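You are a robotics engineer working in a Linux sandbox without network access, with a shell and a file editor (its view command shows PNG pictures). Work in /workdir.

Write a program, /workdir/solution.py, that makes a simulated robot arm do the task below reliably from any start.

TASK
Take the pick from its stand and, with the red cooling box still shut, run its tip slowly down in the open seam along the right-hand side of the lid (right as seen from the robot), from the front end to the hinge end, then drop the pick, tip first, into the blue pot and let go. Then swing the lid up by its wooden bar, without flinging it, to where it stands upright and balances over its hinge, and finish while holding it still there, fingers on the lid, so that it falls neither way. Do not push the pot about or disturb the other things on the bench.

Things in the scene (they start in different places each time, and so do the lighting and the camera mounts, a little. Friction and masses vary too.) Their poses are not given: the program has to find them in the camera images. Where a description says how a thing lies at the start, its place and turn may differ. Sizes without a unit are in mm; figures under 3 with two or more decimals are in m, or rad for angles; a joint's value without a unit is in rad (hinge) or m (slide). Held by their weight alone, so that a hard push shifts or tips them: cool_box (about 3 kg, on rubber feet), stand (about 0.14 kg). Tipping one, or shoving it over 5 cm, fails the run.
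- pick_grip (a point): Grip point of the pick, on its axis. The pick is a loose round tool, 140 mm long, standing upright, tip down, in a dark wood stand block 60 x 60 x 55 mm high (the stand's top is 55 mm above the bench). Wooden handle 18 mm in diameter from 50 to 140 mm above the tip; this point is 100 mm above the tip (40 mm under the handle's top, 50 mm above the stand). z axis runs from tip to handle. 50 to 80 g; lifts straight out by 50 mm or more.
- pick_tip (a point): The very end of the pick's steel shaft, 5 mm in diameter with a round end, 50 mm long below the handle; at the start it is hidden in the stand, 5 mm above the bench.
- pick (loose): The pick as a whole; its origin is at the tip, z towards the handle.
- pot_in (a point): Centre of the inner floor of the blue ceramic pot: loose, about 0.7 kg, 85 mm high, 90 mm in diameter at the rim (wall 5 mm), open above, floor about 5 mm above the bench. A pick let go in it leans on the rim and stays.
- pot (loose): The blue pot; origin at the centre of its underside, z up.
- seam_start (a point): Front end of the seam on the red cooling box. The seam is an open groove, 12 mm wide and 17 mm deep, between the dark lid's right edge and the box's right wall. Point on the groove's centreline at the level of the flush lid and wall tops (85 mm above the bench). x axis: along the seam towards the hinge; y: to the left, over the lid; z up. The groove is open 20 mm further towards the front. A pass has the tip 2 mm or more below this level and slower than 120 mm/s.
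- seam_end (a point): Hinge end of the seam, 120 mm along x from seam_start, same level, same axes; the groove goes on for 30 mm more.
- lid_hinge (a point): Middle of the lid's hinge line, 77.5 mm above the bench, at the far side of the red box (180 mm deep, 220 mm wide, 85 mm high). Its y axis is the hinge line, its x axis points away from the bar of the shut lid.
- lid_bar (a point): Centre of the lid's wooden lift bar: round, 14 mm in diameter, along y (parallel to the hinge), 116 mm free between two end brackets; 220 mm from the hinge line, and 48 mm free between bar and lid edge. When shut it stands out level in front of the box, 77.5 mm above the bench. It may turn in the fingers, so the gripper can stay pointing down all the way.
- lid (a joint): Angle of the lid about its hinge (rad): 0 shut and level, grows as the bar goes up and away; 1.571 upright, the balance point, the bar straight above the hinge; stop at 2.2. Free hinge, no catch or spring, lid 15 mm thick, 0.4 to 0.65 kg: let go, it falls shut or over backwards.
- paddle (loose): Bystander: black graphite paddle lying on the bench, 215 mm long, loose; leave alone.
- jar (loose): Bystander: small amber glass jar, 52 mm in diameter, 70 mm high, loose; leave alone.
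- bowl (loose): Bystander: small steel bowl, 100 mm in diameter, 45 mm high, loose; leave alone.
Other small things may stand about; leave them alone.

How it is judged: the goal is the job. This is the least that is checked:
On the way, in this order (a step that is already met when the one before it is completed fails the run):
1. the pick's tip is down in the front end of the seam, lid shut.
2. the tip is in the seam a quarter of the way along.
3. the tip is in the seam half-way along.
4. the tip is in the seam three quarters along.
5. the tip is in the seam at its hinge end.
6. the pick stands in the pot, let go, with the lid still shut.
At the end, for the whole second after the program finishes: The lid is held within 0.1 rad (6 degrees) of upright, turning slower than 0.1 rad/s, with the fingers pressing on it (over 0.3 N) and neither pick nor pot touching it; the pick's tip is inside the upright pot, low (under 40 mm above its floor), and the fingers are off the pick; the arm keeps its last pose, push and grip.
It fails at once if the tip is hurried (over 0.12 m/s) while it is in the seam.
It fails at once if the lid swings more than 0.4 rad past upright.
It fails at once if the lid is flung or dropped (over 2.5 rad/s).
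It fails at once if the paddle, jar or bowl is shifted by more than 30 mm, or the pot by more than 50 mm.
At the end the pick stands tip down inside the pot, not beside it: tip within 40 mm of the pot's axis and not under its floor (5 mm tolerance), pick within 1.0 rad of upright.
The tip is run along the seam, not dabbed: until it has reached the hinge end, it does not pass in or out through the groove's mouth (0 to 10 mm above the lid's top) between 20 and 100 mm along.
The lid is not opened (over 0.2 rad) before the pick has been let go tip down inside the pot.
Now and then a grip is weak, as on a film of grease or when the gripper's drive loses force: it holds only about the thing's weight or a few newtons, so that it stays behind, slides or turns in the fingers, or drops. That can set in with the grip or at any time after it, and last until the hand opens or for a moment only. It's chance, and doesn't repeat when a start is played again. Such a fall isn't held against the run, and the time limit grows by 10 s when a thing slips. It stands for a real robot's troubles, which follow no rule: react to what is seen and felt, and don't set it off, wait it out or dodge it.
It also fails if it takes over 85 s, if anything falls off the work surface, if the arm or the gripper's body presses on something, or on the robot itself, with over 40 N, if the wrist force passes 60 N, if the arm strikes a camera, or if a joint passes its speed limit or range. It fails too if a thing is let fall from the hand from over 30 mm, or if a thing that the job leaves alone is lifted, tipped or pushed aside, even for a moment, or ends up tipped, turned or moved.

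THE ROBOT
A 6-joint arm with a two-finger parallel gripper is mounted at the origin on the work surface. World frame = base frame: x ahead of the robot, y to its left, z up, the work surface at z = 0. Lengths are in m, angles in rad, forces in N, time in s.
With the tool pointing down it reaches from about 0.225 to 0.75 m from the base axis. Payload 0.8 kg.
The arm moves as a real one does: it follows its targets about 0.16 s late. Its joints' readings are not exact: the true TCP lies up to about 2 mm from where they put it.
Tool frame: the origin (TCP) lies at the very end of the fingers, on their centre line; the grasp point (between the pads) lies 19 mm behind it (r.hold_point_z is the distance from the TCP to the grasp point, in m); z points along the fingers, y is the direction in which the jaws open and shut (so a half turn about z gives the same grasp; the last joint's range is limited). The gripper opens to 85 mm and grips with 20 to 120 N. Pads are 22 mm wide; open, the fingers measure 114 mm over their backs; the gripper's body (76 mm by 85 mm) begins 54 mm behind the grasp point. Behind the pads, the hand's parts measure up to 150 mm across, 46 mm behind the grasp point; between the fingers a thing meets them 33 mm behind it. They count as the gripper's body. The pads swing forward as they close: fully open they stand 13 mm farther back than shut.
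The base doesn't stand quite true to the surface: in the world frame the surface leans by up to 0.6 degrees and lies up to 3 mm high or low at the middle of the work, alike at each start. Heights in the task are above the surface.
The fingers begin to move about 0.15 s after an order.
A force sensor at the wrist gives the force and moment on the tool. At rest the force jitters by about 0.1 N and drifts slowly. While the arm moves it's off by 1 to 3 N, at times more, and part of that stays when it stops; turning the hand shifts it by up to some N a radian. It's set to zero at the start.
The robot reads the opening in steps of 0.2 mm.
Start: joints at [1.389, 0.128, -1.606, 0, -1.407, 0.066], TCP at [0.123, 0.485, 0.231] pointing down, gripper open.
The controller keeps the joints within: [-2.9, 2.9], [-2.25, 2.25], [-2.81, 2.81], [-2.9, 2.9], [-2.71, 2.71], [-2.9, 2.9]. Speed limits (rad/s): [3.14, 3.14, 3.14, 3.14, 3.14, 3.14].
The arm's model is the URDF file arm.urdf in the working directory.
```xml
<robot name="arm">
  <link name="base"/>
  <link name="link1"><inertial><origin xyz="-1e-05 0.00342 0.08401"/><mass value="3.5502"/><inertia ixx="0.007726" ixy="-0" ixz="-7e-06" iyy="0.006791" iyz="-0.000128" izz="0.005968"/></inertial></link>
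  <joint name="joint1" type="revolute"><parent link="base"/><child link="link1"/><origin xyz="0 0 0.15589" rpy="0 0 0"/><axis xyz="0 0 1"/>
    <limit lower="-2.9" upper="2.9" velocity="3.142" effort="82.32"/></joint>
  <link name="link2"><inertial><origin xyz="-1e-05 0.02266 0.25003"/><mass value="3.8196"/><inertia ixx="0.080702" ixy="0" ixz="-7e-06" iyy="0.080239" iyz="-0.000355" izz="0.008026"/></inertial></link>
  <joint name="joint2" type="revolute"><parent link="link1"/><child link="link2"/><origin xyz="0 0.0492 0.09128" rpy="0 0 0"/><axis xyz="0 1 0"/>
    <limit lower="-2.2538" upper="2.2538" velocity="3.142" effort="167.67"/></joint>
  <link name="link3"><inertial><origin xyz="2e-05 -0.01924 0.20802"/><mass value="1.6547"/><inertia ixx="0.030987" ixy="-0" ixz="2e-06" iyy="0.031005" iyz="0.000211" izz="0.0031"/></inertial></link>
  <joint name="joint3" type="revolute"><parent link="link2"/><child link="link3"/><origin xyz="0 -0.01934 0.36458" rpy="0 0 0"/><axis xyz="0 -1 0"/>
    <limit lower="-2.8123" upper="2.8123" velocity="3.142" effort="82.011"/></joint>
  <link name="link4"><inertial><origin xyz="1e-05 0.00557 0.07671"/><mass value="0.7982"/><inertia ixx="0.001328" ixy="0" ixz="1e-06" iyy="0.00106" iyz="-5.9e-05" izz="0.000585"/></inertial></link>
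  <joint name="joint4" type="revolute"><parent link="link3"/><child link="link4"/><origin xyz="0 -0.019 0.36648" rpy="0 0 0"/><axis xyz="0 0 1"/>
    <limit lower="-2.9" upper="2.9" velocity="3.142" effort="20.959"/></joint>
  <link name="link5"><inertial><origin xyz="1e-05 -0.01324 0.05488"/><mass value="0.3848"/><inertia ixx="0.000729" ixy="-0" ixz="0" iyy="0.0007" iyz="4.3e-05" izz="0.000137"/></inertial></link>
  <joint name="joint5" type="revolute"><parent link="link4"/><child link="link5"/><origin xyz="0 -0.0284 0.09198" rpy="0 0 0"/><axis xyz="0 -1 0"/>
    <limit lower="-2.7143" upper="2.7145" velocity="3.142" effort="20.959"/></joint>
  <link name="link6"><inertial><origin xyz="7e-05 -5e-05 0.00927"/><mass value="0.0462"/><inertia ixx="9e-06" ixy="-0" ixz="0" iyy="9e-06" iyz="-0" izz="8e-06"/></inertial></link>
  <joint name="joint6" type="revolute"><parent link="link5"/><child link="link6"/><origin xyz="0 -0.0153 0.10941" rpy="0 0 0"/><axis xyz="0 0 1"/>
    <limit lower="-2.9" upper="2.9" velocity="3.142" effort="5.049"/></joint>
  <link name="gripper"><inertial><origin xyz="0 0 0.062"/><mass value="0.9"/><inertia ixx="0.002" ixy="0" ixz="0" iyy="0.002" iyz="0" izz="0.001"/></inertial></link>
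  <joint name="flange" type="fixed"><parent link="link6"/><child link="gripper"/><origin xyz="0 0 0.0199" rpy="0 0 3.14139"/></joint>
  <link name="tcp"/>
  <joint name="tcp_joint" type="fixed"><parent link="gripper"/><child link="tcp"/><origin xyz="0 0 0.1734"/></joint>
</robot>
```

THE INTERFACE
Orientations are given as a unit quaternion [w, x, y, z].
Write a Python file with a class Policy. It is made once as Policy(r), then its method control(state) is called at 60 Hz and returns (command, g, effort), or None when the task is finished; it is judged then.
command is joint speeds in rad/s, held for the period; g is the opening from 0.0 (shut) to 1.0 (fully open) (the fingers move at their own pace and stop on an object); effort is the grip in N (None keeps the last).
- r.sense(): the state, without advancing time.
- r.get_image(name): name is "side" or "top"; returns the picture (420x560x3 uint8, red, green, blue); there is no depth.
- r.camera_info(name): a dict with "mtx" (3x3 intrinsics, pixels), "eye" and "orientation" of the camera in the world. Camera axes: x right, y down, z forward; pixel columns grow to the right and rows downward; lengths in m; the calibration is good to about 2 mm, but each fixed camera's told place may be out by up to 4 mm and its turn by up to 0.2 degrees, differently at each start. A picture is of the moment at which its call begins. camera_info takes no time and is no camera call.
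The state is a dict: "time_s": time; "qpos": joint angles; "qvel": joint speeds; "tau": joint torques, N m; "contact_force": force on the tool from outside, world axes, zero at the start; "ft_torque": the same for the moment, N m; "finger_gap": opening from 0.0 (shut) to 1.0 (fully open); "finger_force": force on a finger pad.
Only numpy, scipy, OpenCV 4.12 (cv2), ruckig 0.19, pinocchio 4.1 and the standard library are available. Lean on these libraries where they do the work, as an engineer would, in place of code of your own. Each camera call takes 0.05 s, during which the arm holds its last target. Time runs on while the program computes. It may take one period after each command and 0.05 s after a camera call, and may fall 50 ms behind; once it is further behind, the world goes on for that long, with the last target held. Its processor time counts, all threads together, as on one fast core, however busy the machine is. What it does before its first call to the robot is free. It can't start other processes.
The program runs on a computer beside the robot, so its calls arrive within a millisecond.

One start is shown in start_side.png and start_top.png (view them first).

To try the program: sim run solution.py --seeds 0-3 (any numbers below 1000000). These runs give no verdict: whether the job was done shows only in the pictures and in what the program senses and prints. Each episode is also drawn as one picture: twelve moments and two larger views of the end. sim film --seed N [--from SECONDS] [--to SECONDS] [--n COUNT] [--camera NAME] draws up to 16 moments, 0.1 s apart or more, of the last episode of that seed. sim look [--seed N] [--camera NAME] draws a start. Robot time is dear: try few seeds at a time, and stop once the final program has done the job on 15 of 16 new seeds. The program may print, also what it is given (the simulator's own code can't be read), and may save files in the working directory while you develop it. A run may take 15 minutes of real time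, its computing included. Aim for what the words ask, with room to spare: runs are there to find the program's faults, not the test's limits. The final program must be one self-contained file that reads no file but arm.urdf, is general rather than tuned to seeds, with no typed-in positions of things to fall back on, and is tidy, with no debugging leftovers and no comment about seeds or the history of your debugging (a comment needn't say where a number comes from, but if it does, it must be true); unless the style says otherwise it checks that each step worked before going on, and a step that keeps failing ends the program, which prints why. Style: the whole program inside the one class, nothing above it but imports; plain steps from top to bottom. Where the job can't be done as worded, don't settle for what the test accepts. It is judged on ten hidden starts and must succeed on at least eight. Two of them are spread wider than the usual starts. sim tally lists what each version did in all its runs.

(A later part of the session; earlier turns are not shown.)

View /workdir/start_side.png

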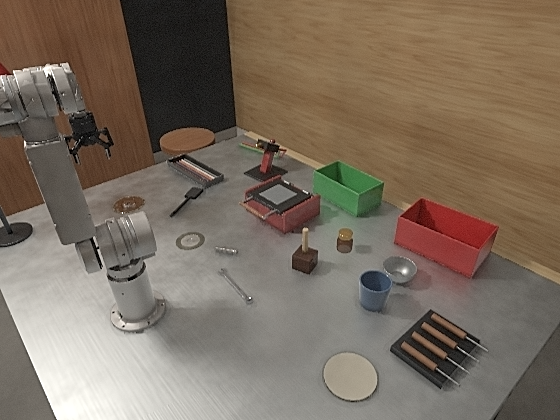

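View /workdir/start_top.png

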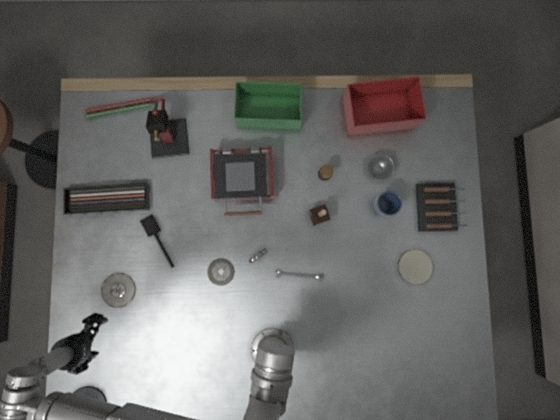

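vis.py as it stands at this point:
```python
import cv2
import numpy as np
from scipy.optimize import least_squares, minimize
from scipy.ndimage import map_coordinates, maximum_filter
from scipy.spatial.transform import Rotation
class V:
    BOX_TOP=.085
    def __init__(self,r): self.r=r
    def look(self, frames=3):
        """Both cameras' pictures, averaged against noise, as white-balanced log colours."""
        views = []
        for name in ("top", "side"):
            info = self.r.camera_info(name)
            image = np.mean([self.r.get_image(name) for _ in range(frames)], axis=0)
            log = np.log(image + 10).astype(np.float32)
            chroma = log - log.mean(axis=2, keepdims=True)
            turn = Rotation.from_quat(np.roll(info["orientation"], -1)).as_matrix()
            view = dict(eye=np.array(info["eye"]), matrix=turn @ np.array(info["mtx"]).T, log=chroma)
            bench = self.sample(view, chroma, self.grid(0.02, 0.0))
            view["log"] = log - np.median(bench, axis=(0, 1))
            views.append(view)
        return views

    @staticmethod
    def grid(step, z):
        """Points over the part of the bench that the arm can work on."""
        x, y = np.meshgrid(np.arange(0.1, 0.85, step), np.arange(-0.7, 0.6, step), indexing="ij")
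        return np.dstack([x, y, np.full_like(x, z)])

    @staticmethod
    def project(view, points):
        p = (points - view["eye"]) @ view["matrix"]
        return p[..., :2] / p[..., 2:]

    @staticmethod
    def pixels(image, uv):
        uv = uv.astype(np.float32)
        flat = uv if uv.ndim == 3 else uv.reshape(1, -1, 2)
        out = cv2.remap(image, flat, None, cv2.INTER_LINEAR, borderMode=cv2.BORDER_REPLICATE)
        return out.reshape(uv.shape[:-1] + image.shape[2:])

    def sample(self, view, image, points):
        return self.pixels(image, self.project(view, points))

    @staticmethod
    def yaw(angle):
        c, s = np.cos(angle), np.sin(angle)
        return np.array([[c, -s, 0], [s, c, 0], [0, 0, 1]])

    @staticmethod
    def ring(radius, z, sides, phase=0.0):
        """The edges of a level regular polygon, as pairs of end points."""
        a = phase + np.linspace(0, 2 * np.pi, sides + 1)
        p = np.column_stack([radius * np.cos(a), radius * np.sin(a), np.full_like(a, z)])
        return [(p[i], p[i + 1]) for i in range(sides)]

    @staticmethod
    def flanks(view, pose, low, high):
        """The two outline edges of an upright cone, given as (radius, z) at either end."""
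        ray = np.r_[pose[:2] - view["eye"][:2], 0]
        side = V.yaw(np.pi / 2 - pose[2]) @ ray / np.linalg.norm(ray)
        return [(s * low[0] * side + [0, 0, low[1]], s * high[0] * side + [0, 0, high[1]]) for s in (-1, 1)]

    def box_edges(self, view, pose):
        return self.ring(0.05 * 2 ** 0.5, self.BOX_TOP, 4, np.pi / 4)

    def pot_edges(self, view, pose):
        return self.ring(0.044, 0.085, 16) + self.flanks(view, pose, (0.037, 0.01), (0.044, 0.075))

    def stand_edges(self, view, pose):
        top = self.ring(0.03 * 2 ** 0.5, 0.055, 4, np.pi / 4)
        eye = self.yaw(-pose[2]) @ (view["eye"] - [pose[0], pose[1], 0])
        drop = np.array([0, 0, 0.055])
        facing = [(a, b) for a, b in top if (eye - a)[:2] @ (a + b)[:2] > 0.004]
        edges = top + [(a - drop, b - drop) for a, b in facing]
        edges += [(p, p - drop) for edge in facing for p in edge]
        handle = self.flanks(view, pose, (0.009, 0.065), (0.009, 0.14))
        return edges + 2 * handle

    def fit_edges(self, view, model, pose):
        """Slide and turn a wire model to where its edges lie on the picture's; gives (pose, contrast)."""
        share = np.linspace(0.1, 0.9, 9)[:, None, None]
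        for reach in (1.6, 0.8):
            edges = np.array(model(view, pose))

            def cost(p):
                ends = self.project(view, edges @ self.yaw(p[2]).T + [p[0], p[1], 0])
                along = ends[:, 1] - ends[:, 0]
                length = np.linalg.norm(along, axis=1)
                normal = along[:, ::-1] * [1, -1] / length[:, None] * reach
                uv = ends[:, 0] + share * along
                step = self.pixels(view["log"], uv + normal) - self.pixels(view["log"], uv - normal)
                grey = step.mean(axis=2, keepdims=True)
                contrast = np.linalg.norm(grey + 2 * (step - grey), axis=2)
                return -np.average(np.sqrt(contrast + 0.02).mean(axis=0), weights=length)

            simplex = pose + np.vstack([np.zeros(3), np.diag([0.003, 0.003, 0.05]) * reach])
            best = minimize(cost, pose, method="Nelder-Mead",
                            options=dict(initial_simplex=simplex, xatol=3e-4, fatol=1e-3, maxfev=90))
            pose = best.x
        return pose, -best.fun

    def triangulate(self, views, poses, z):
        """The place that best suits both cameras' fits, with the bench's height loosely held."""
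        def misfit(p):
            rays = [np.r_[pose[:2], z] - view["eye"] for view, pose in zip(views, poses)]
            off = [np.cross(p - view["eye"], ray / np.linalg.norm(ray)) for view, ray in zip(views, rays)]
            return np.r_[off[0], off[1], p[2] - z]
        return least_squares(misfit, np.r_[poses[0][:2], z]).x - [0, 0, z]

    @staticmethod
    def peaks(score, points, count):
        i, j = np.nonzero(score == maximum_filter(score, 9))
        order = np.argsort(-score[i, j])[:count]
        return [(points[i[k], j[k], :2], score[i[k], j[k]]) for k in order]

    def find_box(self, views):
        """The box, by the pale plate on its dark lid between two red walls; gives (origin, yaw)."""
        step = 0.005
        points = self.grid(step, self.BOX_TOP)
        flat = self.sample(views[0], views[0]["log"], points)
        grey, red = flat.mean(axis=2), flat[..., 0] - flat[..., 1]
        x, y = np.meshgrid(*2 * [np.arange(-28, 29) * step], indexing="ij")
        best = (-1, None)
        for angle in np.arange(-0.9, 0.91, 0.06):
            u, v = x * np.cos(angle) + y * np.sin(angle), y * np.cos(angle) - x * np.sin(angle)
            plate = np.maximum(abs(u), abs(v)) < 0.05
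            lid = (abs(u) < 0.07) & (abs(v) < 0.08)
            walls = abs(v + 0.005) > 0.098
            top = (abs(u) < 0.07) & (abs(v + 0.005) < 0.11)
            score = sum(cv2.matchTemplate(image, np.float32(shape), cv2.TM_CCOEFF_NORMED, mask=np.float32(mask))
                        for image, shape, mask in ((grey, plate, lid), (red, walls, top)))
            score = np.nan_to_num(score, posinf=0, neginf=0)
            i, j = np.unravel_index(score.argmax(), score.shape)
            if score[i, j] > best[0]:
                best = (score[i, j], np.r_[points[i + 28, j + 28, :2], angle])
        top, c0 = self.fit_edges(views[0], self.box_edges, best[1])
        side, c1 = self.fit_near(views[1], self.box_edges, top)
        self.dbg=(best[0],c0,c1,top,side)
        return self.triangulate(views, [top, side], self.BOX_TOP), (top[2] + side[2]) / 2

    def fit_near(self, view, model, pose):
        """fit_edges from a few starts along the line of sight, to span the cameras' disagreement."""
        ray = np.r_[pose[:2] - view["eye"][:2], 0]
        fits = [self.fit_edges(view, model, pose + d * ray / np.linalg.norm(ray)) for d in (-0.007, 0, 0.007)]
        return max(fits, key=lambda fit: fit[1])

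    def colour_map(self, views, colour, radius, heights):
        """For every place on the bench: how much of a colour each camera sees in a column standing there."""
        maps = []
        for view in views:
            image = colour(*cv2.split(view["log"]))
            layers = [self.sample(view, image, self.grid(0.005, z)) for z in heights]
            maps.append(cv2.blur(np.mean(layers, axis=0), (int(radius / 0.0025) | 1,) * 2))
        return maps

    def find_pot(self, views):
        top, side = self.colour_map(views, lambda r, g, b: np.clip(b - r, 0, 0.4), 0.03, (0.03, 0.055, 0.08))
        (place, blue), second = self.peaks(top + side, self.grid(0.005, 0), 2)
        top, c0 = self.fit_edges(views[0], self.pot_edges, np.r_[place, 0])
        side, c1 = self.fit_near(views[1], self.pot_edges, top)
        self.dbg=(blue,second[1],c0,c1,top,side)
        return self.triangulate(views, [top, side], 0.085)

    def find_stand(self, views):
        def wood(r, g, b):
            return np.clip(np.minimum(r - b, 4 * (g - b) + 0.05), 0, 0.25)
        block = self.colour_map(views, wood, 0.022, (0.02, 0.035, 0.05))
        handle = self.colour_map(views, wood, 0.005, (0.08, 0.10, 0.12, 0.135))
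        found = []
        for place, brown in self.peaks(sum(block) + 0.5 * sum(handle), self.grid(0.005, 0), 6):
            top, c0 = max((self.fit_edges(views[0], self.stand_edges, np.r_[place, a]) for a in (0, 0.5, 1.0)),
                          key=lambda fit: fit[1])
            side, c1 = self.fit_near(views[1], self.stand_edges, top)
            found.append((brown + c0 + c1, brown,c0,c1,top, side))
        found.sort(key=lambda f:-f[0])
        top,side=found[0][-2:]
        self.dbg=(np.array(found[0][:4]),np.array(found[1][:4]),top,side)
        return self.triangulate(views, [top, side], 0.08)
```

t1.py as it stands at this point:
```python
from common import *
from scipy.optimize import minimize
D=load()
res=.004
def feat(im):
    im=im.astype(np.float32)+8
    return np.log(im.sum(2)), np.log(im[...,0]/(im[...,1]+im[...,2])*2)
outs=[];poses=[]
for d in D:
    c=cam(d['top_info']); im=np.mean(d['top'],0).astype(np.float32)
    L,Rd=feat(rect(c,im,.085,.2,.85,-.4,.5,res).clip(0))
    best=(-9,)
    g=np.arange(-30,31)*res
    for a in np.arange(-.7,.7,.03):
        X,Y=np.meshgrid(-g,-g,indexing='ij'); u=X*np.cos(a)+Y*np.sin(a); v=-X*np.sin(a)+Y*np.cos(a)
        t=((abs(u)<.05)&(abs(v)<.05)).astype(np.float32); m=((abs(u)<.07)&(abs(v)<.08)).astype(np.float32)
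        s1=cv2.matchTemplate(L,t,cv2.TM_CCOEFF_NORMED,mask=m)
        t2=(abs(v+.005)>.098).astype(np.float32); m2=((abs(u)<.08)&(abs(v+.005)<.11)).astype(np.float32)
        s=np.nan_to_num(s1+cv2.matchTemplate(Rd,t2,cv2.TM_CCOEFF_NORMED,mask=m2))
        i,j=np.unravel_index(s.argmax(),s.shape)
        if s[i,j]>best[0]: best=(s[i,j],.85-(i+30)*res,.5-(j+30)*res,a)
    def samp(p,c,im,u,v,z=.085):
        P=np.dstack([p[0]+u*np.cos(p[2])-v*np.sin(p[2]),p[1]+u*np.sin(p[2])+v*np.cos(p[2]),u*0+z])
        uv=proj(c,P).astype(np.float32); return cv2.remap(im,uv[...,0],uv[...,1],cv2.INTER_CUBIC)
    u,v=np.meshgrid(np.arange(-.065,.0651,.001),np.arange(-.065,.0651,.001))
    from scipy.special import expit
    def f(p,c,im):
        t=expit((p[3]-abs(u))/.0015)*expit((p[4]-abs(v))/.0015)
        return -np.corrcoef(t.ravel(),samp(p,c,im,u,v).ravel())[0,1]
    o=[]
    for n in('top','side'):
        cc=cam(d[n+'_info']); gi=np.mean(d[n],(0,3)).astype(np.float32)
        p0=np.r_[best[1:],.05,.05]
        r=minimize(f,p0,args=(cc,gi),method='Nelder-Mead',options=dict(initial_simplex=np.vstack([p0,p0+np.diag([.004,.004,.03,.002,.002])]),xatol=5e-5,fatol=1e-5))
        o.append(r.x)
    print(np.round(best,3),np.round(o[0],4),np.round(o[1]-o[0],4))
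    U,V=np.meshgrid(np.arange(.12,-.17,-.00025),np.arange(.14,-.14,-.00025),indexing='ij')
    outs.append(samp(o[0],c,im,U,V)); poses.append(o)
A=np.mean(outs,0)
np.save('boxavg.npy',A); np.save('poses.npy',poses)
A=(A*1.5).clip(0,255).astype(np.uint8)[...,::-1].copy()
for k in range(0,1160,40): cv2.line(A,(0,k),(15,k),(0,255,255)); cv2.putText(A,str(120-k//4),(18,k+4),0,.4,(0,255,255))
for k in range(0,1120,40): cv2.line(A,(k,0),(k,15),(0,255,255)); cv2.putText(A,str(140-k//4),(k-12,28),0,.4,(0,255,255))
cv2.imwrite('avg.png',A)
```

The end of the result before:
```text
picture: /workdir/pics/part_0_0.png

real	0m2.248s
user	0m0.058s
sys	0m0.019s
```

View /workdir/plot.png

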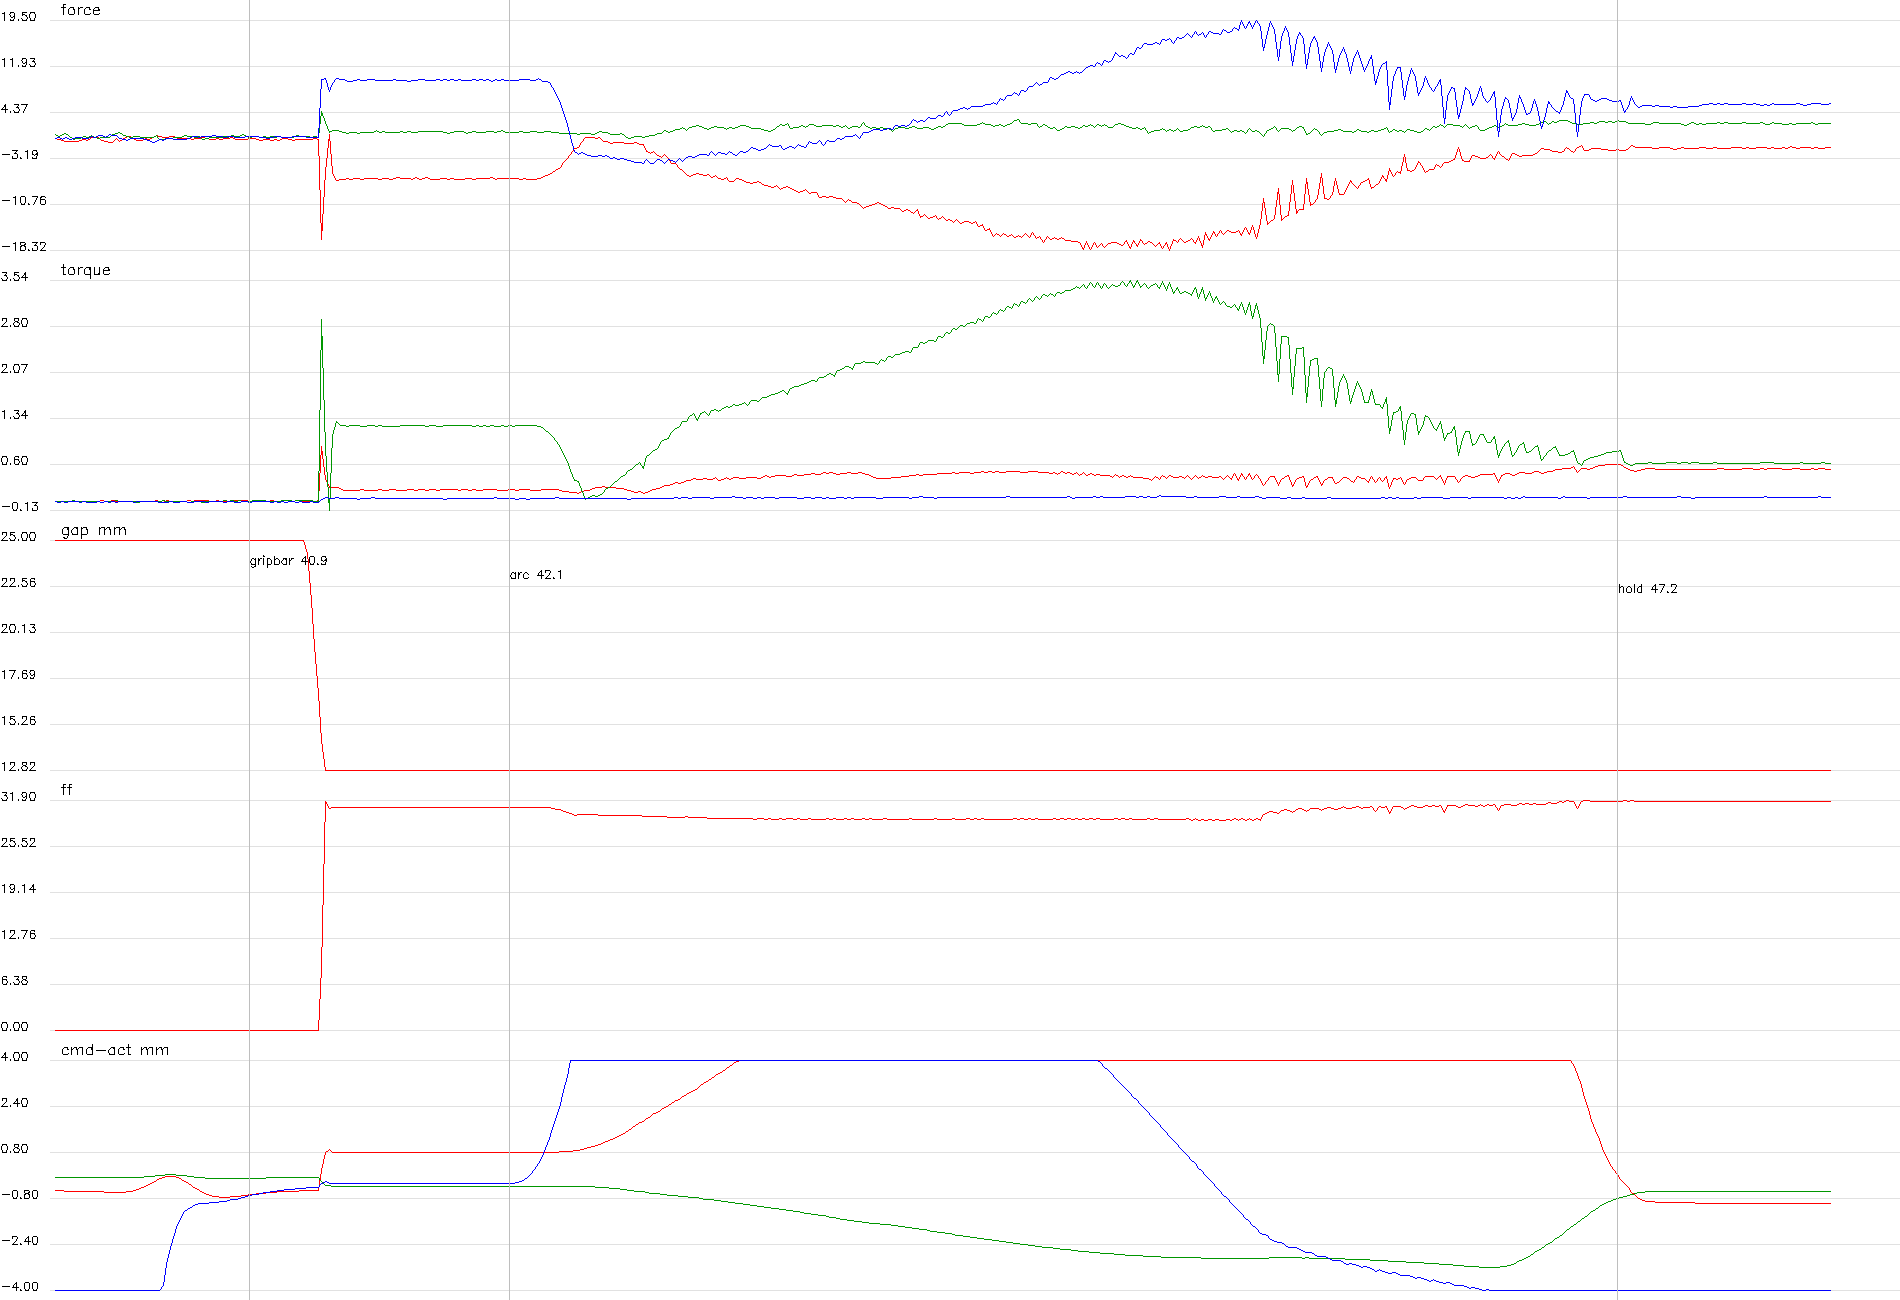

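```bash
cd /workdir; cat > solution.py <<'E'
import cv2
import numpy as np
import pinocchio as pin
import ruckig
from scipy.ndimage import maximum_filter
from scipy.optimize import least_squares, minimize
from scipy.spatial.transform import Rotation
from scipy.special import expit


class Policy:
    """Run the pick along the box's seam, leave it in the pot, and hold the lid upright.

    The steps are generators that yield one joint target per period. A step that finds
    something wrong raises RuntimeError, and is then tried again from a fresh look.
    """

    DT = 1 / 60
    UP = np.array([0.0, 0.0, 1.0])
    TRIES = 4

    # Box frame: origin on the bench under the lid's pale plate, x to the hinge, y to the left.
    BOX_TOP = 0.085
    SEAM_Y, SEAM_FRONT, SEAM_BACK = -0.097, -0.055, 0.065
    WALL_Y = -0.115
    HINGE = np.array([0.090, -0.005, 0.0775])
    BAR_RADIUS = 0.220

    # Pick frame: origin at the tip, z towards the handle, y along the jaws' travel.
    HANDLE_LOW, HANDLE_HIGH, HANDLE_RADIUS, SHAFT_RADIUS = 0.050, 0.140, 0.009, 0.0025
    GRIP_HEIGHT = 0.097
    CARRY_HEIGHT = 0.140

    STROKE = 0.085
    PICK_EFFORT, BAR_EFFORT = 70.0, 25.0

    def __init__(self, r):
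        self.model = pin.buildModelFromUrdf("arm.urdf")
        self.data = self.model.createData()
        self.tcp = self.model.getFrameId("tcp")
        self.r = r
        self.state = r.sense()
        self.home = np.array(self.state["qpos"])
        self.q = self.home.copy()
        self.opening, self.effort = 1.0, self.PICK_EFFORT
        self.holding = None
        self.camera_shift = {"top": np.zeros(3), "side": np.zeros(3)}
        self.seam_done = False
        self.steps = self.job()

    def control(self, state):
        self.state = state
        try:
            if self.holding and self.gap() < 0.007:
                lost, self.holding = self.holding, None
                target = self.steps.throw(RuntimeError(f"the {lost} slipped out of the fingers"))
            else:
                target = next(self.steps)
        except StopIteration:
            return None
        speed = (target - self.q) / self.DT
        speed /= max(1.0, np.abs(speed).max() / 2.0)
        self.q = self.q + speed * self.DT
        return speed, self.opening, self.effort

    # ------------------------------------------------------------------ the job

    def job(self):
        try:
            yield from self.retry(self.survey)
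            yield from self.retry(self.use_pick)
            yield from self.retry(self.raise_lid)
            self.say("done: seam run, pick in the pot, lid held upright")
        except RuntimeError as error:
            self.say(f"giving up: {error}")

    def retry(self, step):
        for attempt in range(self.TRIES):
            try:
                return (yield from step(again=attempt > 0))
            except RuntimeError as error:
                self.say(f"{step.__name__}: {error}")
                yield from self.wait(0.3)
        raise RuntimeError(f"{step.__name__} failed {self.TRIES} times")

    def survey(self, again):
        """Find the box, the pot and the stand, and make the two cameras agree on them."""
        views = self.look()
        box_fits, pot_fits, stand_fits = self.find_box(views), self.find_pot(views), self.find_stand(views)
        self.box = self.triangulate(views, box_fits, self.BOX_TOP)
        self.box_yaw = np.mean([fit[2] for fit in box_fits])
        self.pot = self.triangulate(views, pot_fits, 0.085)
        self.stand = self.triangulate(views, stand_fits, 0.055)
        for view, box, stand in zip(views, box_fits, stand_fits):
            self.camera_shift[view["name"]][:2] = (self.box + self.stand - box - stand)[:2] / 2
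        self.first_views = views
        self.say(f"box at {self.box[:2].round(3)} turned {self.box_yaw:.3f}, "
                 f"pot at {self.pot[:2].round(3)}, stand at {self.stand[:2].round(3)}")
        yield self.q

    def use_pick(self, again):
        if not self.holding:
            tip, axis = self.stand + 0.005 * self.UP, self.UP
            if again:
                tip, axis = yield from self.search_for_pick()
                if self.seam_done and self.in_pot(tip, axis):
                    return
            yield from self.take_pick(tip, axis)
        if not self.seam_done:
            yield from self.feel_for_seam()
            yield from self.run_seam()
        yield from self.put_in_pot()

    def search_for_pick(self):
        """Clear the cameras' view and find where the pick has ended up; gives (tip, axis)."""
        yield from self.rise(self.CARRY_HEIGHT + self.GRIP_HEIGHT)
        self.opening = 1.0
        yield from self.swing(self.home)
        yield from self.wait(0.3)
        raise RuntimeError("TODO")

    def take_pick(self, tip, axis):
        """Grip the handle and lift. The hand takes half of any lean, and the other half once the pick hangs."""
        lean = np.arccos(axis[2])
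        heading = np.arctan2(axis[1], axis[0]) if lean > 0.15 else self.box_yaw
        pick = pin.SE3(self.yaw(heading) @ self.pitch(lean if lean > 0.15 else 0), tip)
        seam = self.at_box(0, self.SEAM_Y, self.BOX_TOP)
        plans = []
        for half_turn in (0, np.pi):
            hold = pin.SE3(self.pitch(-lean / 2) @ np.diag([1, -1, -1]) @ self.yaw(half_turn),
                           self.GRIP_HEIGHT * self.UP)
            grasp = pick * hold
            above = self.solve(grasp * pin.SE3(np.eye(3), -0.08 * self.UP))
            for work_yaw in (self.box_yaw, self.box_yaw + np.pi):
                work = self.solve(pin.SE3(self.yaw(work_yaw), seam) * hold)
                if above is not None and work is not None:
                    cost = np.abs(above - work).max() + np.abs([above[3:], work[3:]]).max()
                    plans.append((cost, above, grasp, hold, work_yaw))
        if not plans:
            raise RuntimeError("the pick lies out of reach")
        _, above, grasp, self.hold, self.pick_yaw = min(plans, key=lambda plan: plan[0])

        self.opening = 0.55
        yield from self.swing(above)
        yield from self.move(grasp.translation, 0.12, limit=12)
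        yield from self.grip("pick", 2 * self.HANDLE_RADIUS, self.PICK_EFFORT)
        yield from self.rise(self.CARRY_HEIGHT + self.GRIP_HEIGHT, 0.15)
        self.say("pick lifted")

    def feel_for_seam(self):
        """Touch the lid's top and the wall's outside with the pick, which fixes the seam to within a millimetre."""
        x, top = self.SEAM_FRONT - 0.005, self.BOX_TOP
        left = self.yaw(self.box_yaw)[:, 1]
        yield from self.carry(self.at_box(x, self.SEAM_Y + 0.025, self.CARRY_HEIGHT))
        yield from self.check_pick()
        yield from self.move_tip(self.at_box(x, self.SEAM_Y + 0.025, top + 0.012), 0.1, limit=8)
        tip = yield from self.touch(-self.UP, 0.03)
        if tip is None:
            raise RuntimeError("the tip did not meet the lid")
        height_error = tip[2] - self.at_box(x, 0, top)[2]
        self.hold.translation += height_error * self.UP

        yield from self.move_tip(self.at_box(x, self.SEAM_Y + 0.025, top + 0.012))
        yield from self.move_tip(self.at_box(x, self.WALL_Y - 0.015, top + 0.012))
        yield from self.move_tip(self.at_box(x, self.WALL_Y - 0.015, top - 0.009), 0.06, limit=8)
        tip = yield from self.touch(left, 0.026)
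        if tip is None:
            raise RuntimeError("the tip did not meet the box's wall")
        side_error = left @ (tip - self.at_box(x, self.WALL_Y - self.SHAFT_RADIUS, top))
        self.box = self.box + side_error * left
        yield from self.move_tip(self.at_box(x, self.WALL_Y - 0.007, top - 0.007))
        yield from self.move_tip(self.at_box(x, self.WALL_Y - 0.007, top + 0.010))
        self.say(f"touch corrects the seam by {1000 * height_error:.1f} mm up, {1000 * side_error:.1f} mm left")

    def run_seam(self):
        front, back, level = self.SEAM_FRONT - 0.005, self.SEAM_BACK + 0.007, self.BOX_TOP - 0.009
        yield from self.move_tip(self.at_box(front, self.SEAM_Y, self.BOX_TOP + 0.008))
        if (yield from self.touch(-self.UP, 0.017, speed=0.015)) is not None:
            raise RuntimeError("the tip did not go down into the seam")
        yield from self.move_tip(self.at_box(back, self.SEAM_Y, level), 0.04, limit=12)
        yield from self.check_pick()
        tip = yield from self.touch(-self.UP, 0.014)
        depth = np.nan if tip is None else self.at_box(0, 0, self.BOX_TOP)[2] - tip[2]
        self.say(f"seam run, its floor felt {1000 * depth:.1f} mm down at the hinge end")
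        self.seam_done = True
        yield from self.move_tip(self.at_box(back, self.SEAM_Y, self.BOX_TOP + 0.005), 0.05)

    def put_in_pot(self):
        yield from self.carry(self.pot + self.CARRY_HEIGHT * self.UP)
        yield from self.check_pick()
        yield from self.move_tip(self.pot + 0.017 * self.UP, 0.12, limit=8)
        tip = yield from self.touch(-self.UP, 0.025)
        self.say(f"pot floor {tip}")
        self.holding, self.opening = None, 0.9
        yield from self.wait(0.8)
        yield from self.rise(0.2, 0.15)

    def check_pick(self):
        yield from self.wait(0.25)
        self.look(2)

    def raise_lid(self, again):
        """Pinch the bar and lead it round the hinge, yielding to the hinge's push or pull on the way."""
        depth = 0.025
        frame = self.yaw(self.box_yaw)
        end_lean = np.clip((np.linalg.norm(self.at_box(*self.HINGE)[:2]) - 0.70) / 0.25, 0, 0.4)

        def outward(angle):
            return frame @ [-np.cos(angle), 0, np.sin(angle)]

        def hand(angle, give, jaws):
            turn = frame @ self.pitch(-end_lean * angle / (np.pi / 2)) @ np.diag([1, -1, -1]) @ self.yaw(jaws)
            bar = self.at_box(*self.HINGE) + (self.BAR_RADIUS + give) * outward(angle)
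            return pin.SE3(turn, bar + depth * turn[:, 2])

        self.holding, self.opening = None, 0.5
        yield from self.rise(0.2)
        options = [(self.solve(pin.SE3(np.eye(3), 0.13 * self.UP) * hand(0, 0, jaws)), jaws)
                   for jaws in (-np.pi / 2, np.pi / 2)]
        options = [option for option in options if option[0] is not None]
        if not options:
            raise RuntimeError("the bar is out of reach")
        above, jaws = min(options, key=lambda option: abs(option[0][5]))
        yield from self.swing(above)
        yield from self.check_pick()
        yield from self.move(hand(0, 0, jaws).translation, 0.12, limit=12)
        yield from self.wait(0.3)
        rest = self.force()
        yield from self.grip("bar", 0.014, self.BAR_EFFORT, centre_along=frame[:, 0])
        self.box = self.box + self.pose(self.q).translation - hand(0, 0, jaws).translation

        give = 0.0
        for angle, in self.profile([0], [np.pi / 2], 0.35, 0.6):
            push = (self.force() - rest) @ outward(angle)
            if abs(push) > 35:
                raise RuntimeError("the lid jams")
            give = np.clip(give + self.yielding(push, 3.0), -0.008, 0.010)
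            yield self.step_to(hand(angle, give, jaws))
        yield from self.wait(0.8)
        self.say(f"lid up; give {give}, force {self.force()-rest}")
        self.look(2)

    def say(self, text):
        print(f"{self.state['time_s']:5.1f} s  {text}")

    # ------------------------------------------------------------------ moving and feeling

    def gap(self):
        return self.state["finger_gap"] * self.STROKE

    def force(self):
        return np.array(self.state["contact_force"])

    def yielding(self, force, slack):
        """How far to give way in one period to the part of a force that exceeds the slack."""
        return 0.0012 * self.DT * (force - np.clip(force, -slack, slack))

    def at_box(self, x, y, z):
        return self.box + self.yaw(self.box_yaw) @ [x, y, z]

    def wait(self, seconds):
        for _ in range(round(seconds / self.DT)):
            yield self.q

    def grip(self, thing, width, effort, centre_along=np.zeros(3)):
        """Close gently, moving with any sideways push along centre_along, and check what is held."""
        yield from self.wait(0.2)
        rest, pose, self.effort = self.force(), self.pose(self.q), effort
        for opening in np.r_[np.linspace(self.opening, 0, 40), np.zeros(25)]:
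            self.opening = opening
            pose.translation += self.yielding((self.force() - rest) @ centre_along, 1.0) * centre_along
            yield self.step_to(pose)
        if abs(self.gap() - width) > 0.005:
            self.opening = 0.5
            raise RuntimeError(f"the fingers closed to {1000 * self.gap():.0f} mm, not on the {thing}")
        self.holding = thing

    def touch(self, direction, distance, speed=0.01):
        """Creep until the pick meets something; gives the tip's place there, or None."""
        yield from self.wait(0.2)
        rest = self.force()
        for target in self.line(self.pose(self.q).translation + distance * direction, speed):
            if (rest - self.force()) @ direction > 2.5:
                return self.held_pick().translation
            rest += 0.02 * (self.force() - rest)
            yield target
        return None

    def held_pick(self):
        return self.pose(self.state["qpos"]) * self.hold.inverse()

    def hand_for_tip(self, tip):
        return pin.SE3(self.yaw(self.pick_yaw), tip) * self.hold

    def carry(self, tip):
        """Bring the pick, hanging straight down, to a place above everything on the bench."""
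        yield from self.rise(self.CARRY_HEIGHT + self.GRIP_HEIGHT)
        target = self.solve(self.hand_for_tip(tip))
        if target is None:
            raise RuntimeError("the pick cannot be held upright there")
        yield from self.swing(target)

    def move_tip(self, tip, speed=0.15, limit=np.inf):
        yield from self.move(self.hand_for_tip(tip).translation, speed, limit)

    def rise(self, height, speed=0.2):
        place = self.pose(self.q).translation
        if place[2] < height:
            yield from self.move(np.r_[place[:2], height], speed)

    def move(self, place, speed, limit=np.inf):
        """Move the TCP in a straight line; back off and fail if the force changes by more than the limit."""
        start, rest = self.pose(self.q).translation, self.force()
        for target in self.line(place, speed):
            if np.linalg.norm(self.force() - rest) > limit:
                here = self.pose(self.state["qpos"]).translation
                yield self.step_to(pin.SE3(self.pose(self.q).rotation, here))
                yield from self.line(here + 0.003 * (start - place) / np.linalg.norm(start - place), speed)
                raise RuntimeError("something is in the way")
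            yield target

    def line(self, place, speed):
        start = self.pose(self.q)
        way = place - start.translation
        length = np.linalg.norm(way) + 1e-9
        for done, in self.profile([0], [length], speed, 1.0):
            yield self.step_to(pin.SE3(start.rotation, start.translation + way * done / length))

    def swing(self, target):
        yield from self.profile(self.q, target, 1.3, 2.5)

    def profile(self, start, end, speed, acceleration):
        """Jerk-limited samples, one per period, on the straight line from start to end."""
        count = len(start)
        ask = ruckig.InputParameter(count)
        ask.current_position, ask.target_position = list(start), list(end)
        ask.max_velocity, ask.max_acceleration = [speed] * count, [acceleration] * count
        ask.max_jerk = [10 * acceleration] * count
        ask.synchronization = ruckig.Synchronization.Phase
        path = ruckig.Trajectory(count)
        ruckig.Ruckig(count).calculate(ask, path)
        for tick in range(1, int(path.duration / self.DT) + 2):
            yield np.array(path.at_time(min(tick * self.DT, path.duration))[0])

    # ------------------------------------------------------------------ kinematics

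    @staticmethod
    def yaw(angle):
        return pin.utils.rotate("z", float(angle))

    @staticmethod
    def pitch(angle):
        return pin.utils.rotate("y", float(angle))

    def pose(self, q):
        pin.framesForwardKinematics(self.model, self.data, np.asarray(q))
        return self.data.oMf[self.tcp].copy()

    def step_to(self, goal, q=None, rounds=3):
        """Damped Newton inverse kinematics, starting from the present joint target unless told otherwise."""
        q = self.q if q is None else q
        for _ in range(rounds):
            error = pin.log6(self.pose(q).actInv(goal)).vector
            jacobian = pin.computeFrameJacobian(self.model, self.data, q, self.tcp, pin.LOCAL)
            change = jacobian.T @ np.linalg.solve(jacobian @ jacobian.T + 1e-5 * np.eye(6), error)
            q = np.clip(q + change / max(1.0, np.abs(change).max() / 0.4),
                        self.model.lowerPositionLimit + 0.05, self.model.upperPositionLimit - 0.05)
        return q

    def solve(self, goal):
        """Elbow-up joint angles for a TCP pose, with the forearm rolled least; None if there are none."""
        bearing = np.arctan2(goal.translation[1], goal.translation[0])
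        found = []
        for roll in (0.0, -1.3, 1.3):
            for wrist in (-1.5, 1.5):
                q = self.step_to(goal, np.r_[bearing, self.home[1:3], roll, self.home[4], wrist], 30)
                if np.linalg.norm(pin.log6(self.pose(q).actInv(goal)).vector) < 1e-3 and q[2] < -0.1:
                    found.append(q)
        return min(found, key=lambda q: abs(q[3]), default=None)

    # ------------------------------------------------------------------ seeing

    def look(self, frames=3):
        """Both cameras' pictures, averaged against noise, as white-balanced log colours."""
        views = []
        for name in ("top", "side"):
            info = self.r.camera_info(name)
            image = np.mean([self.r.get_image(name) for _ in range(frames)], axis=0, dtype=np.float32)
            turn = Rotation.from_quat(np.roll(info["orientation"], -1)).as_matrix()
            view = dict(name=name, eye=info["eye"] + self.camera_shift[name], matrix=turn @ np.array(info["mtx"]).T)
            log = np.log(image + 10)
            bench = self.sample(view, log, self.grid(0.02, 0.0))
            view["log"] = log - np.median(bench - bench.mean(axis=2, keepdims=True), axis=(0, 1))
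            views.append(view)
        return views

    def find_box(self, views):
        """The box's (x, y, yaw) in each view, by the pale plate on its dark lid between two red walls."""
        step, half = 0.005, 28
        points = self.grid(step, self.BOX_TOP)
        flat = self.sample(views[0], views[0]["log"], points)
        grey, red = flat.mean(axis=2), flat[..., 0] - flat[..., 1]
        x, y = np.mgrid[-half:half + 1, -half:half + 1] * step
        found = []
        for angle in np.arange(-0.9, 0.91, 0.06):
            u, v = x * np.cos(angle) + y * np.sin(angle), y * np.cos(angle) - x * np.sin(angle)
            plate, lid = np.maximum(abs(u), abs(v)) < 0.05, (abs(u) < 0.07) & (abs(v) < 0.08)
            walls, top = abs(v + 0.005) > 0.098, (abs(u) < 0.07) & (abs(v + 0.005) < 0.11)
            score = sum(cv2.matchTemplate(image, np.float32(shape), cv2.TM_CCOEFF_NORMED, mask=np.float32(mask))
                        for image, shape, mask in ((grey, plate, lid), (red, walls, top)))
            (place, match), = self.peaks(np.nan_to_num(score, posinf=0, neginf=0), points[half:, half:], 1)
            found.append((match, np.r_[place, angle]))
        match, pose = max(found, key=lambda item: item[0])
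        if match < 1.0:
            raise RuntimeError("the box is not to be seen")
        return [self.fit_plate(view, pose) for view in views]

    def fit_plate(self, view, pose):
        u, v = np.mgrid[-0.064:0.0641:0.002, -0.064:0.0641:0.002]
        points = np.dstack([u, v, np.full_like(u, self.BOX_TOP)])
        plate = expit((0.0505 - abs(u)) / 0.0015) * expit((0.0505 - abs(v)) / 0.0015)
        grey = np.exp(view["log"]).mean(axis=2)

        def mismatch(p):
            seen = self.sample(view, grey, points @ self.yaw(p[2]).T + [p[0], p[1], 0])
            return -np.corrcoef(plate.ravel(), seen.ravel())[0, 1]

        return self.descend(mismatch, pose, [0.004, 0.004, 0.03], 150)[0]

    def find_pot(self, views):
        """The pot's place in each view: the bluest column on the bench, refined by its outline."""
        blue = self.colour_map(views, lambda r, g, b: np.clip(b - r, 0, 0.4), 0.03, (0.03, 0.055, 0.08))
        (place, score), = self.peaks(blue, self.grid(0.005, 0), 1)
        if score < 0.12:
            raise RuntimeError("the pot is not to be seen")
        return self.fit_both(views, self.pot_edges, [np.r_[place, 0]])[0]

    def find_stand(self, views):
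        """The stand's place in each view: of the brown columns, the one outlined like a block with a handle."""
        brown = self.colour_map(views, self.wood, 0.022, (0.02, 0.035, 0.05))
        brown += 0.5 * self.colour_map(views, self.wood, 0.005, (0.08, 0.10, 0.12, 0.135))
        found = []
        for place, colour in self.peaks(brown, self.grid(0.005, 0), 6):
            fits, outline = self.fit_both(views, self.stand_edges, [np.r_[place, a] for a in (0, 0.5, 1.0)])
            found.append((colour + outline, fits))
        score, fits = max(found, key=lambda item: item[0])
        if score < 1.5:
            raise RuntimeError("the stand is not to be seen")
        return fits

    @staticmethod
    def wood(r, g, b):
        """How brown or tan a log colour is; red counts for little."""
        return np.clip(np.minimum(r - b, 4 * (g - b) + 0.05), 0, 0.25)

    def colour_map(self, views, colour, radius, heights):
        """For every place on the bench: how much of a colour the cameras see in a column standing there."""
        layers = [self.sample(view, colour(*cv2.split(view["log"])), self.grid(0.005, z))
                  for view in views for z in heights]
        return cv2.blur(sum(layers) / len(heights), (int(radius / 0.0025) | 1,) * 2)

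    def pot_edges(self, view, pose):
        return self.ring(0.044, 0.085, 16) + self.flanks(view, pose, (0.037, 0.01), (0.044, 0.075))

    def stand_edges(self, view, pose):
        top = self.ring(0.03 * np.sqrt(2), 0.055, 4)
        eye = self.yaw(-pose[2]) @ (view["eye"] - [pose[0], pose[1], 0])
        facing = [(a, b) for a, b in top if (eye - a)[:2] @ (a + b)[:2] > 0.004]
        drop = 0.055 * self.UP
        foot = [(a - drop, b - drop) for a, b in facing]
        corners = [(corner, corner - drop) for edge in facing for corner in edge]
        handle = self.flanks(view, pose, (self.HANDLE_RADIUS, 0.065), (self.HANDLE_RADIUS, 0.14))
        return top + foot + corners + 2 * handle

    @staticmethod
    def ring(radius, z, sides):
        """The edges of a level regular polygon, as pairs of end points."""
        angles = (np.arange(sides + 1) + 0.5) * 2 * np.pi / sides
        corners = np.column_stack([radius * np.cos(angles), radius * np.sin(angles), np.full(sides + 1, z)])
        return list(zip(corners[:-1], corners[1:]))

    def flanks(self, view, pose, low, high):
        """The two outline edges of an upright cone, given as (radius, z) at either end."""
        side = self.yaw(np.pi / 2 - pose[2]) @ self.sight_line(view, pose)
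        return [(s * low[0] * side + low[1] * self.UP, s * high[0] * side + high[1] * self.UP) for s in (-1, 1)]

    @staticmethod
    def sight_line(view, pose):
        ray = np.r_[pose[:2] - view["eye"][:2], 0]
        return ray / np.linalg.norm(ray)

    def fit_both(self, views, model, starts):
        """Fit a wire model in the top view, then near there in the side view; gives (poses, contrast)."""
        top = max((self.fit_edges(views[0], model, start) for start in starts), key=lambda fit: fit[1])
        starts = [top[0] + d * self.sight_line(views[1], top[0]) for d in (-0.007, 0, 0.007)]
        side = max((self.fit_edges(views[1], model, start) for start in starts), key=lambda fit: fit[1])
        return [top[0], side[0]], top[1] + side[1]

    def fit_edges(self, view, model, pose):
        """Slide and turn a wire model until its edges lie on the picture's; gives (pose, contrast)."""
        share = np.linspace(0.1, 0.9, 9)[:, None, None]

        def flatness(p, edges, reach):
            ends = self.project(view, edges @ self.yaw(p[2]).T + [p[0], p[1], 0])
            along = ends[:, 1] - ends[:, 0]
            length = np.linalg.norm(along, axis=1)
            across = along[:, ::-1] * [1, -1] / length[:, None] * reach
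            uv = ends[:, 0] + share * along
            jump = self.pixels(view["log"], uv + across) - self.pixels(view["log"], uv - across)
            contrast = np.linalg.norm(2 * jump - jump.mean(axis=2, keepdims=True), axis=2)
            return -np.average(np.sqrt(contrast + 0.02).mean(axis=0), weights=length)

        for reach in (1.6, 0.8):
            pose, cost = self.descend(flatness, pose, reach * np.array([0.003, 0.003, 0.05]), 70,
                                      np.array(model(view, pose)), reach)
        return pose, -cost

    @staticmethod
    def descend(cost, start, steps, calls, *args):
        simplex = np.vstack([start, start + np.diag(steps)])
        best = minimize(cost, start, args, method="Nelder-Mead", options=dict(initial_simplex=simplex, maxfev=calls))
        return best.x, best.fun

    @staticmethod
    def triangulate(views, poses, z):
        """The place on the bench that best suits both cameras' fits of a feature at height z."""
        rays = [np.r_[pose[:2], z] - view["eye"] for view, pose in zip(views, poses)]

        def misfit(point):
            off = [np.cross(point - view["eye"], ray / np.linalg.norm(ray)) for view, ray in zip(views, rays)]
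            return np.r_[off[0], off[1], point[2] - z]

        return np.r_[least_squares(misfit, np.r_[poses[0][:2], z]).x[:2], 0]

    @staticmethod
    def peaks(score, points, count):
        """The highest local maxima of a score map, as (place, score)."""
        i, j = np.nonzero(score == maximum_filter(score, 9))
        return [(points[i[k], j[k], :2], score[i[k], j[k]]) for k in np.argsort(-score[i, j])[:count]]

    @staticmethod
    def grid(step, z):
        """Points at height z over the part of the bench where the work can stand."""
        x, y = np.mgrid[0.1:0.85:step, -0.7:0.6:step]
        return np.dstack([x, y, np.full_like(x, z)])

    def sample(self, view, image, points):
        return self.pixels(image, self.project(view, points))

    @staticmethod
    def project(view, points):
        p = (points - view["eye"]) @ view["matrix"]
        return p[..., :2] / p[..., 2:]

    @staticmethod
    def pixels(image, uv):
        """The picture's values at a two-dimensional array of pixel positions."""
        return cv2.remap(image, np.float32(uv), None, cv2.INTER_LINEAR, borderMode=cv2.BORDER_REPLICATE)
E
cat > wrap.txt <<'E'

import pickle, time, os
Base=Policy
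class Policy(Base):
    def __init__(s,r):
        s.log=[]; s.shots=[]; s.id=str(time.time_ns())[-12:-4]; s.said=[]; print('id',s.id); super().__init__(r)
    def look(s,*a,**k):
        v=super().look(*a,**k)
        s.shots.append(dict(t=s.state['time_s'],q=s.state['qpos'],views=v,hold=getattr(s,'hold',None) and s.hold.homogeneous.copy(),holding=s.holding,**{k:np.copy(getattr(s,k,0)) for k in('box','box_yaw','pot','stand')})); return v
    def control(s,st):
        g=s.steps; names=[]
        while g is not None and hasattr(g,'gi_code'): names.append(g.gi_code.co_name); g=g.gi_yieldfrom
        names=[n for n in names[2:] if n not in('wait','line','profile','use_pick')]
        s.log.append(('.'.join(n[:6] for n in names[:2]),st,s.pose(s.q).translation,s.pose(st['qpos']).translation))
        out=super().control(st)
        out=s.inject(out,st)
        if out is None or st['time_s']>84.5 and not hasattr(s,'saved'):
            s.saved=1
            pickle.dump(s.log,open(f'/workdir/data/log_{s.id}.pkl','wb')); pickle.dump(s.shots,open(f'/workdir/data/shots_{s.id}.pkl','wb'))
        return out
    def inject(s,out,st): return out
E
cat solution.py wrap.txt > dev.py; time sim run dev.py --seeds 1-4
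```

```text
seed 1: ran (40.48 s, 0.71 s of it while the program computed)
  peaks (forces smoothed over 0.04 s; joint_speed as a share of its limit): {'wrist_N': 10.31, 'joint_speed': 0.41}
  printed:
    id 80248739
      0.0 s  box at [0.596 0.109] turned 0.224, pot at [ 0.474 -0.214], stand at [ 0.471 -0.479]
      6.6 s  pick lifted
     13.9 s  touch corrects the seam by 5.3 mm up, -1.7 mm left
     20.8 s  seam run, its floor felt 16.5 mm down at the hinge end
     26.5 s  pot floor [ 0.47456242 -0.21445517  0.00439562]
     39.0 s  lid up; give 0.0065758287522089415, force [-1.21384338 -1.44807299  5.3537591 ]
     39.0 s  done: seam run, pick in the pot, lid held upright
seed 2: ran (39.94 s, 0.71 s of it while the program computed)
  peaks (forces smoothed over 0.04 s; joint_speed as a share of its limit): {'wrist_N': 25.84, 'joint_speed': 0.41}
  printed:
    id 80248739
      0.0 s  box at [0.572 0.098] turned -0.207, pot at [ 0.576 -0.17 ], stand at [ 0.38  -0.271]
      6.5 s  pick lifted
     13.8 s  touch corrects the seam by 2.1 mm up, -3.6 mm left
     20.7 s  seam run, its floor felt 16.7 mm down at the hinge end
     26.0 s  pot floor [ 0.57704442 -0.169817    0.00513621]
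     38.4 s  lid up; give 0.006540152007388954, force [-1.12126174  0.64489182  5.07601465]
     38.4 s  done: seam run, pick in the pot, lid held upright
seed 3: ran (40.75 s, 0.68 s of it while the program computed)
  peaks (forces smoothed over 0.04 s; joint_speed as a share of its limit): {'wrist_N': 22.32, 'joint_speed': 0.41}
  printed:
    id 80248771
      0.0 s  box at [0.484 0.217] turned -0.201, pot at [ 0.554 -0.182], stand at [ 0.378 -0.439]
      6.7 s  pick lifted
     14.3 s  touch corrects the seam by 5.3 mm up, 0.1 mm left
     21.3 s  seam run, its floor felt 16.7 mm down at the hinge end
     26.9 s  pot floor [ 0.55447806 -0.18186984  0.00489784]
     39.2 s  lid up; give 0.00807428202099899, force [-3.02564228 -4.60530171  1.75842516]
     39.2 s  done: seam run, pick in the pot, lid held upright
seed 4: ran (39.54 s, 0.54 s of it while the program computed)
  peaks (forces smoothed over 0.04 s; joint_speed as a share of its limit): {'wrist_N': 7.07, 'joint_speed': 0.41}
  printed:
    id 80253791
      0.0 s  box at [0.587 0.071] turned -0.212, pot at [ 0.435 -0.265], stand at [ 0.525 -0.115]
      6.0 s  pick lifted
     13.2 s  touch corrects the seam by 3.0 mm up, 1.0 mm left
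     20.2 s  seam run, its floor felt 16.7 mm down at the hinge end
     25.7 s  pot floor [ 0.43604983 -0.26573658  0.00420935]
     38.0 s  lid up; give 0.006525141832166907, force [-1.78140172  0.29106448  4.9769361 ]
     38.0 s  done: seam run, pick in the pot, lid held upright
seed 1 drawn, picture: /workdir/pics/film_29_1.png
seed 2 drawn, picture: /workdir/pics/film_29_2.png
seed 3 drawn, picture: /workdir/pics/film_29_3.png
seed 4 drawn, picture: /workdir/pics/film_29_4.png
4 run

real	1m59.547s
user	0m0.062s
sys	0m0.016s
```

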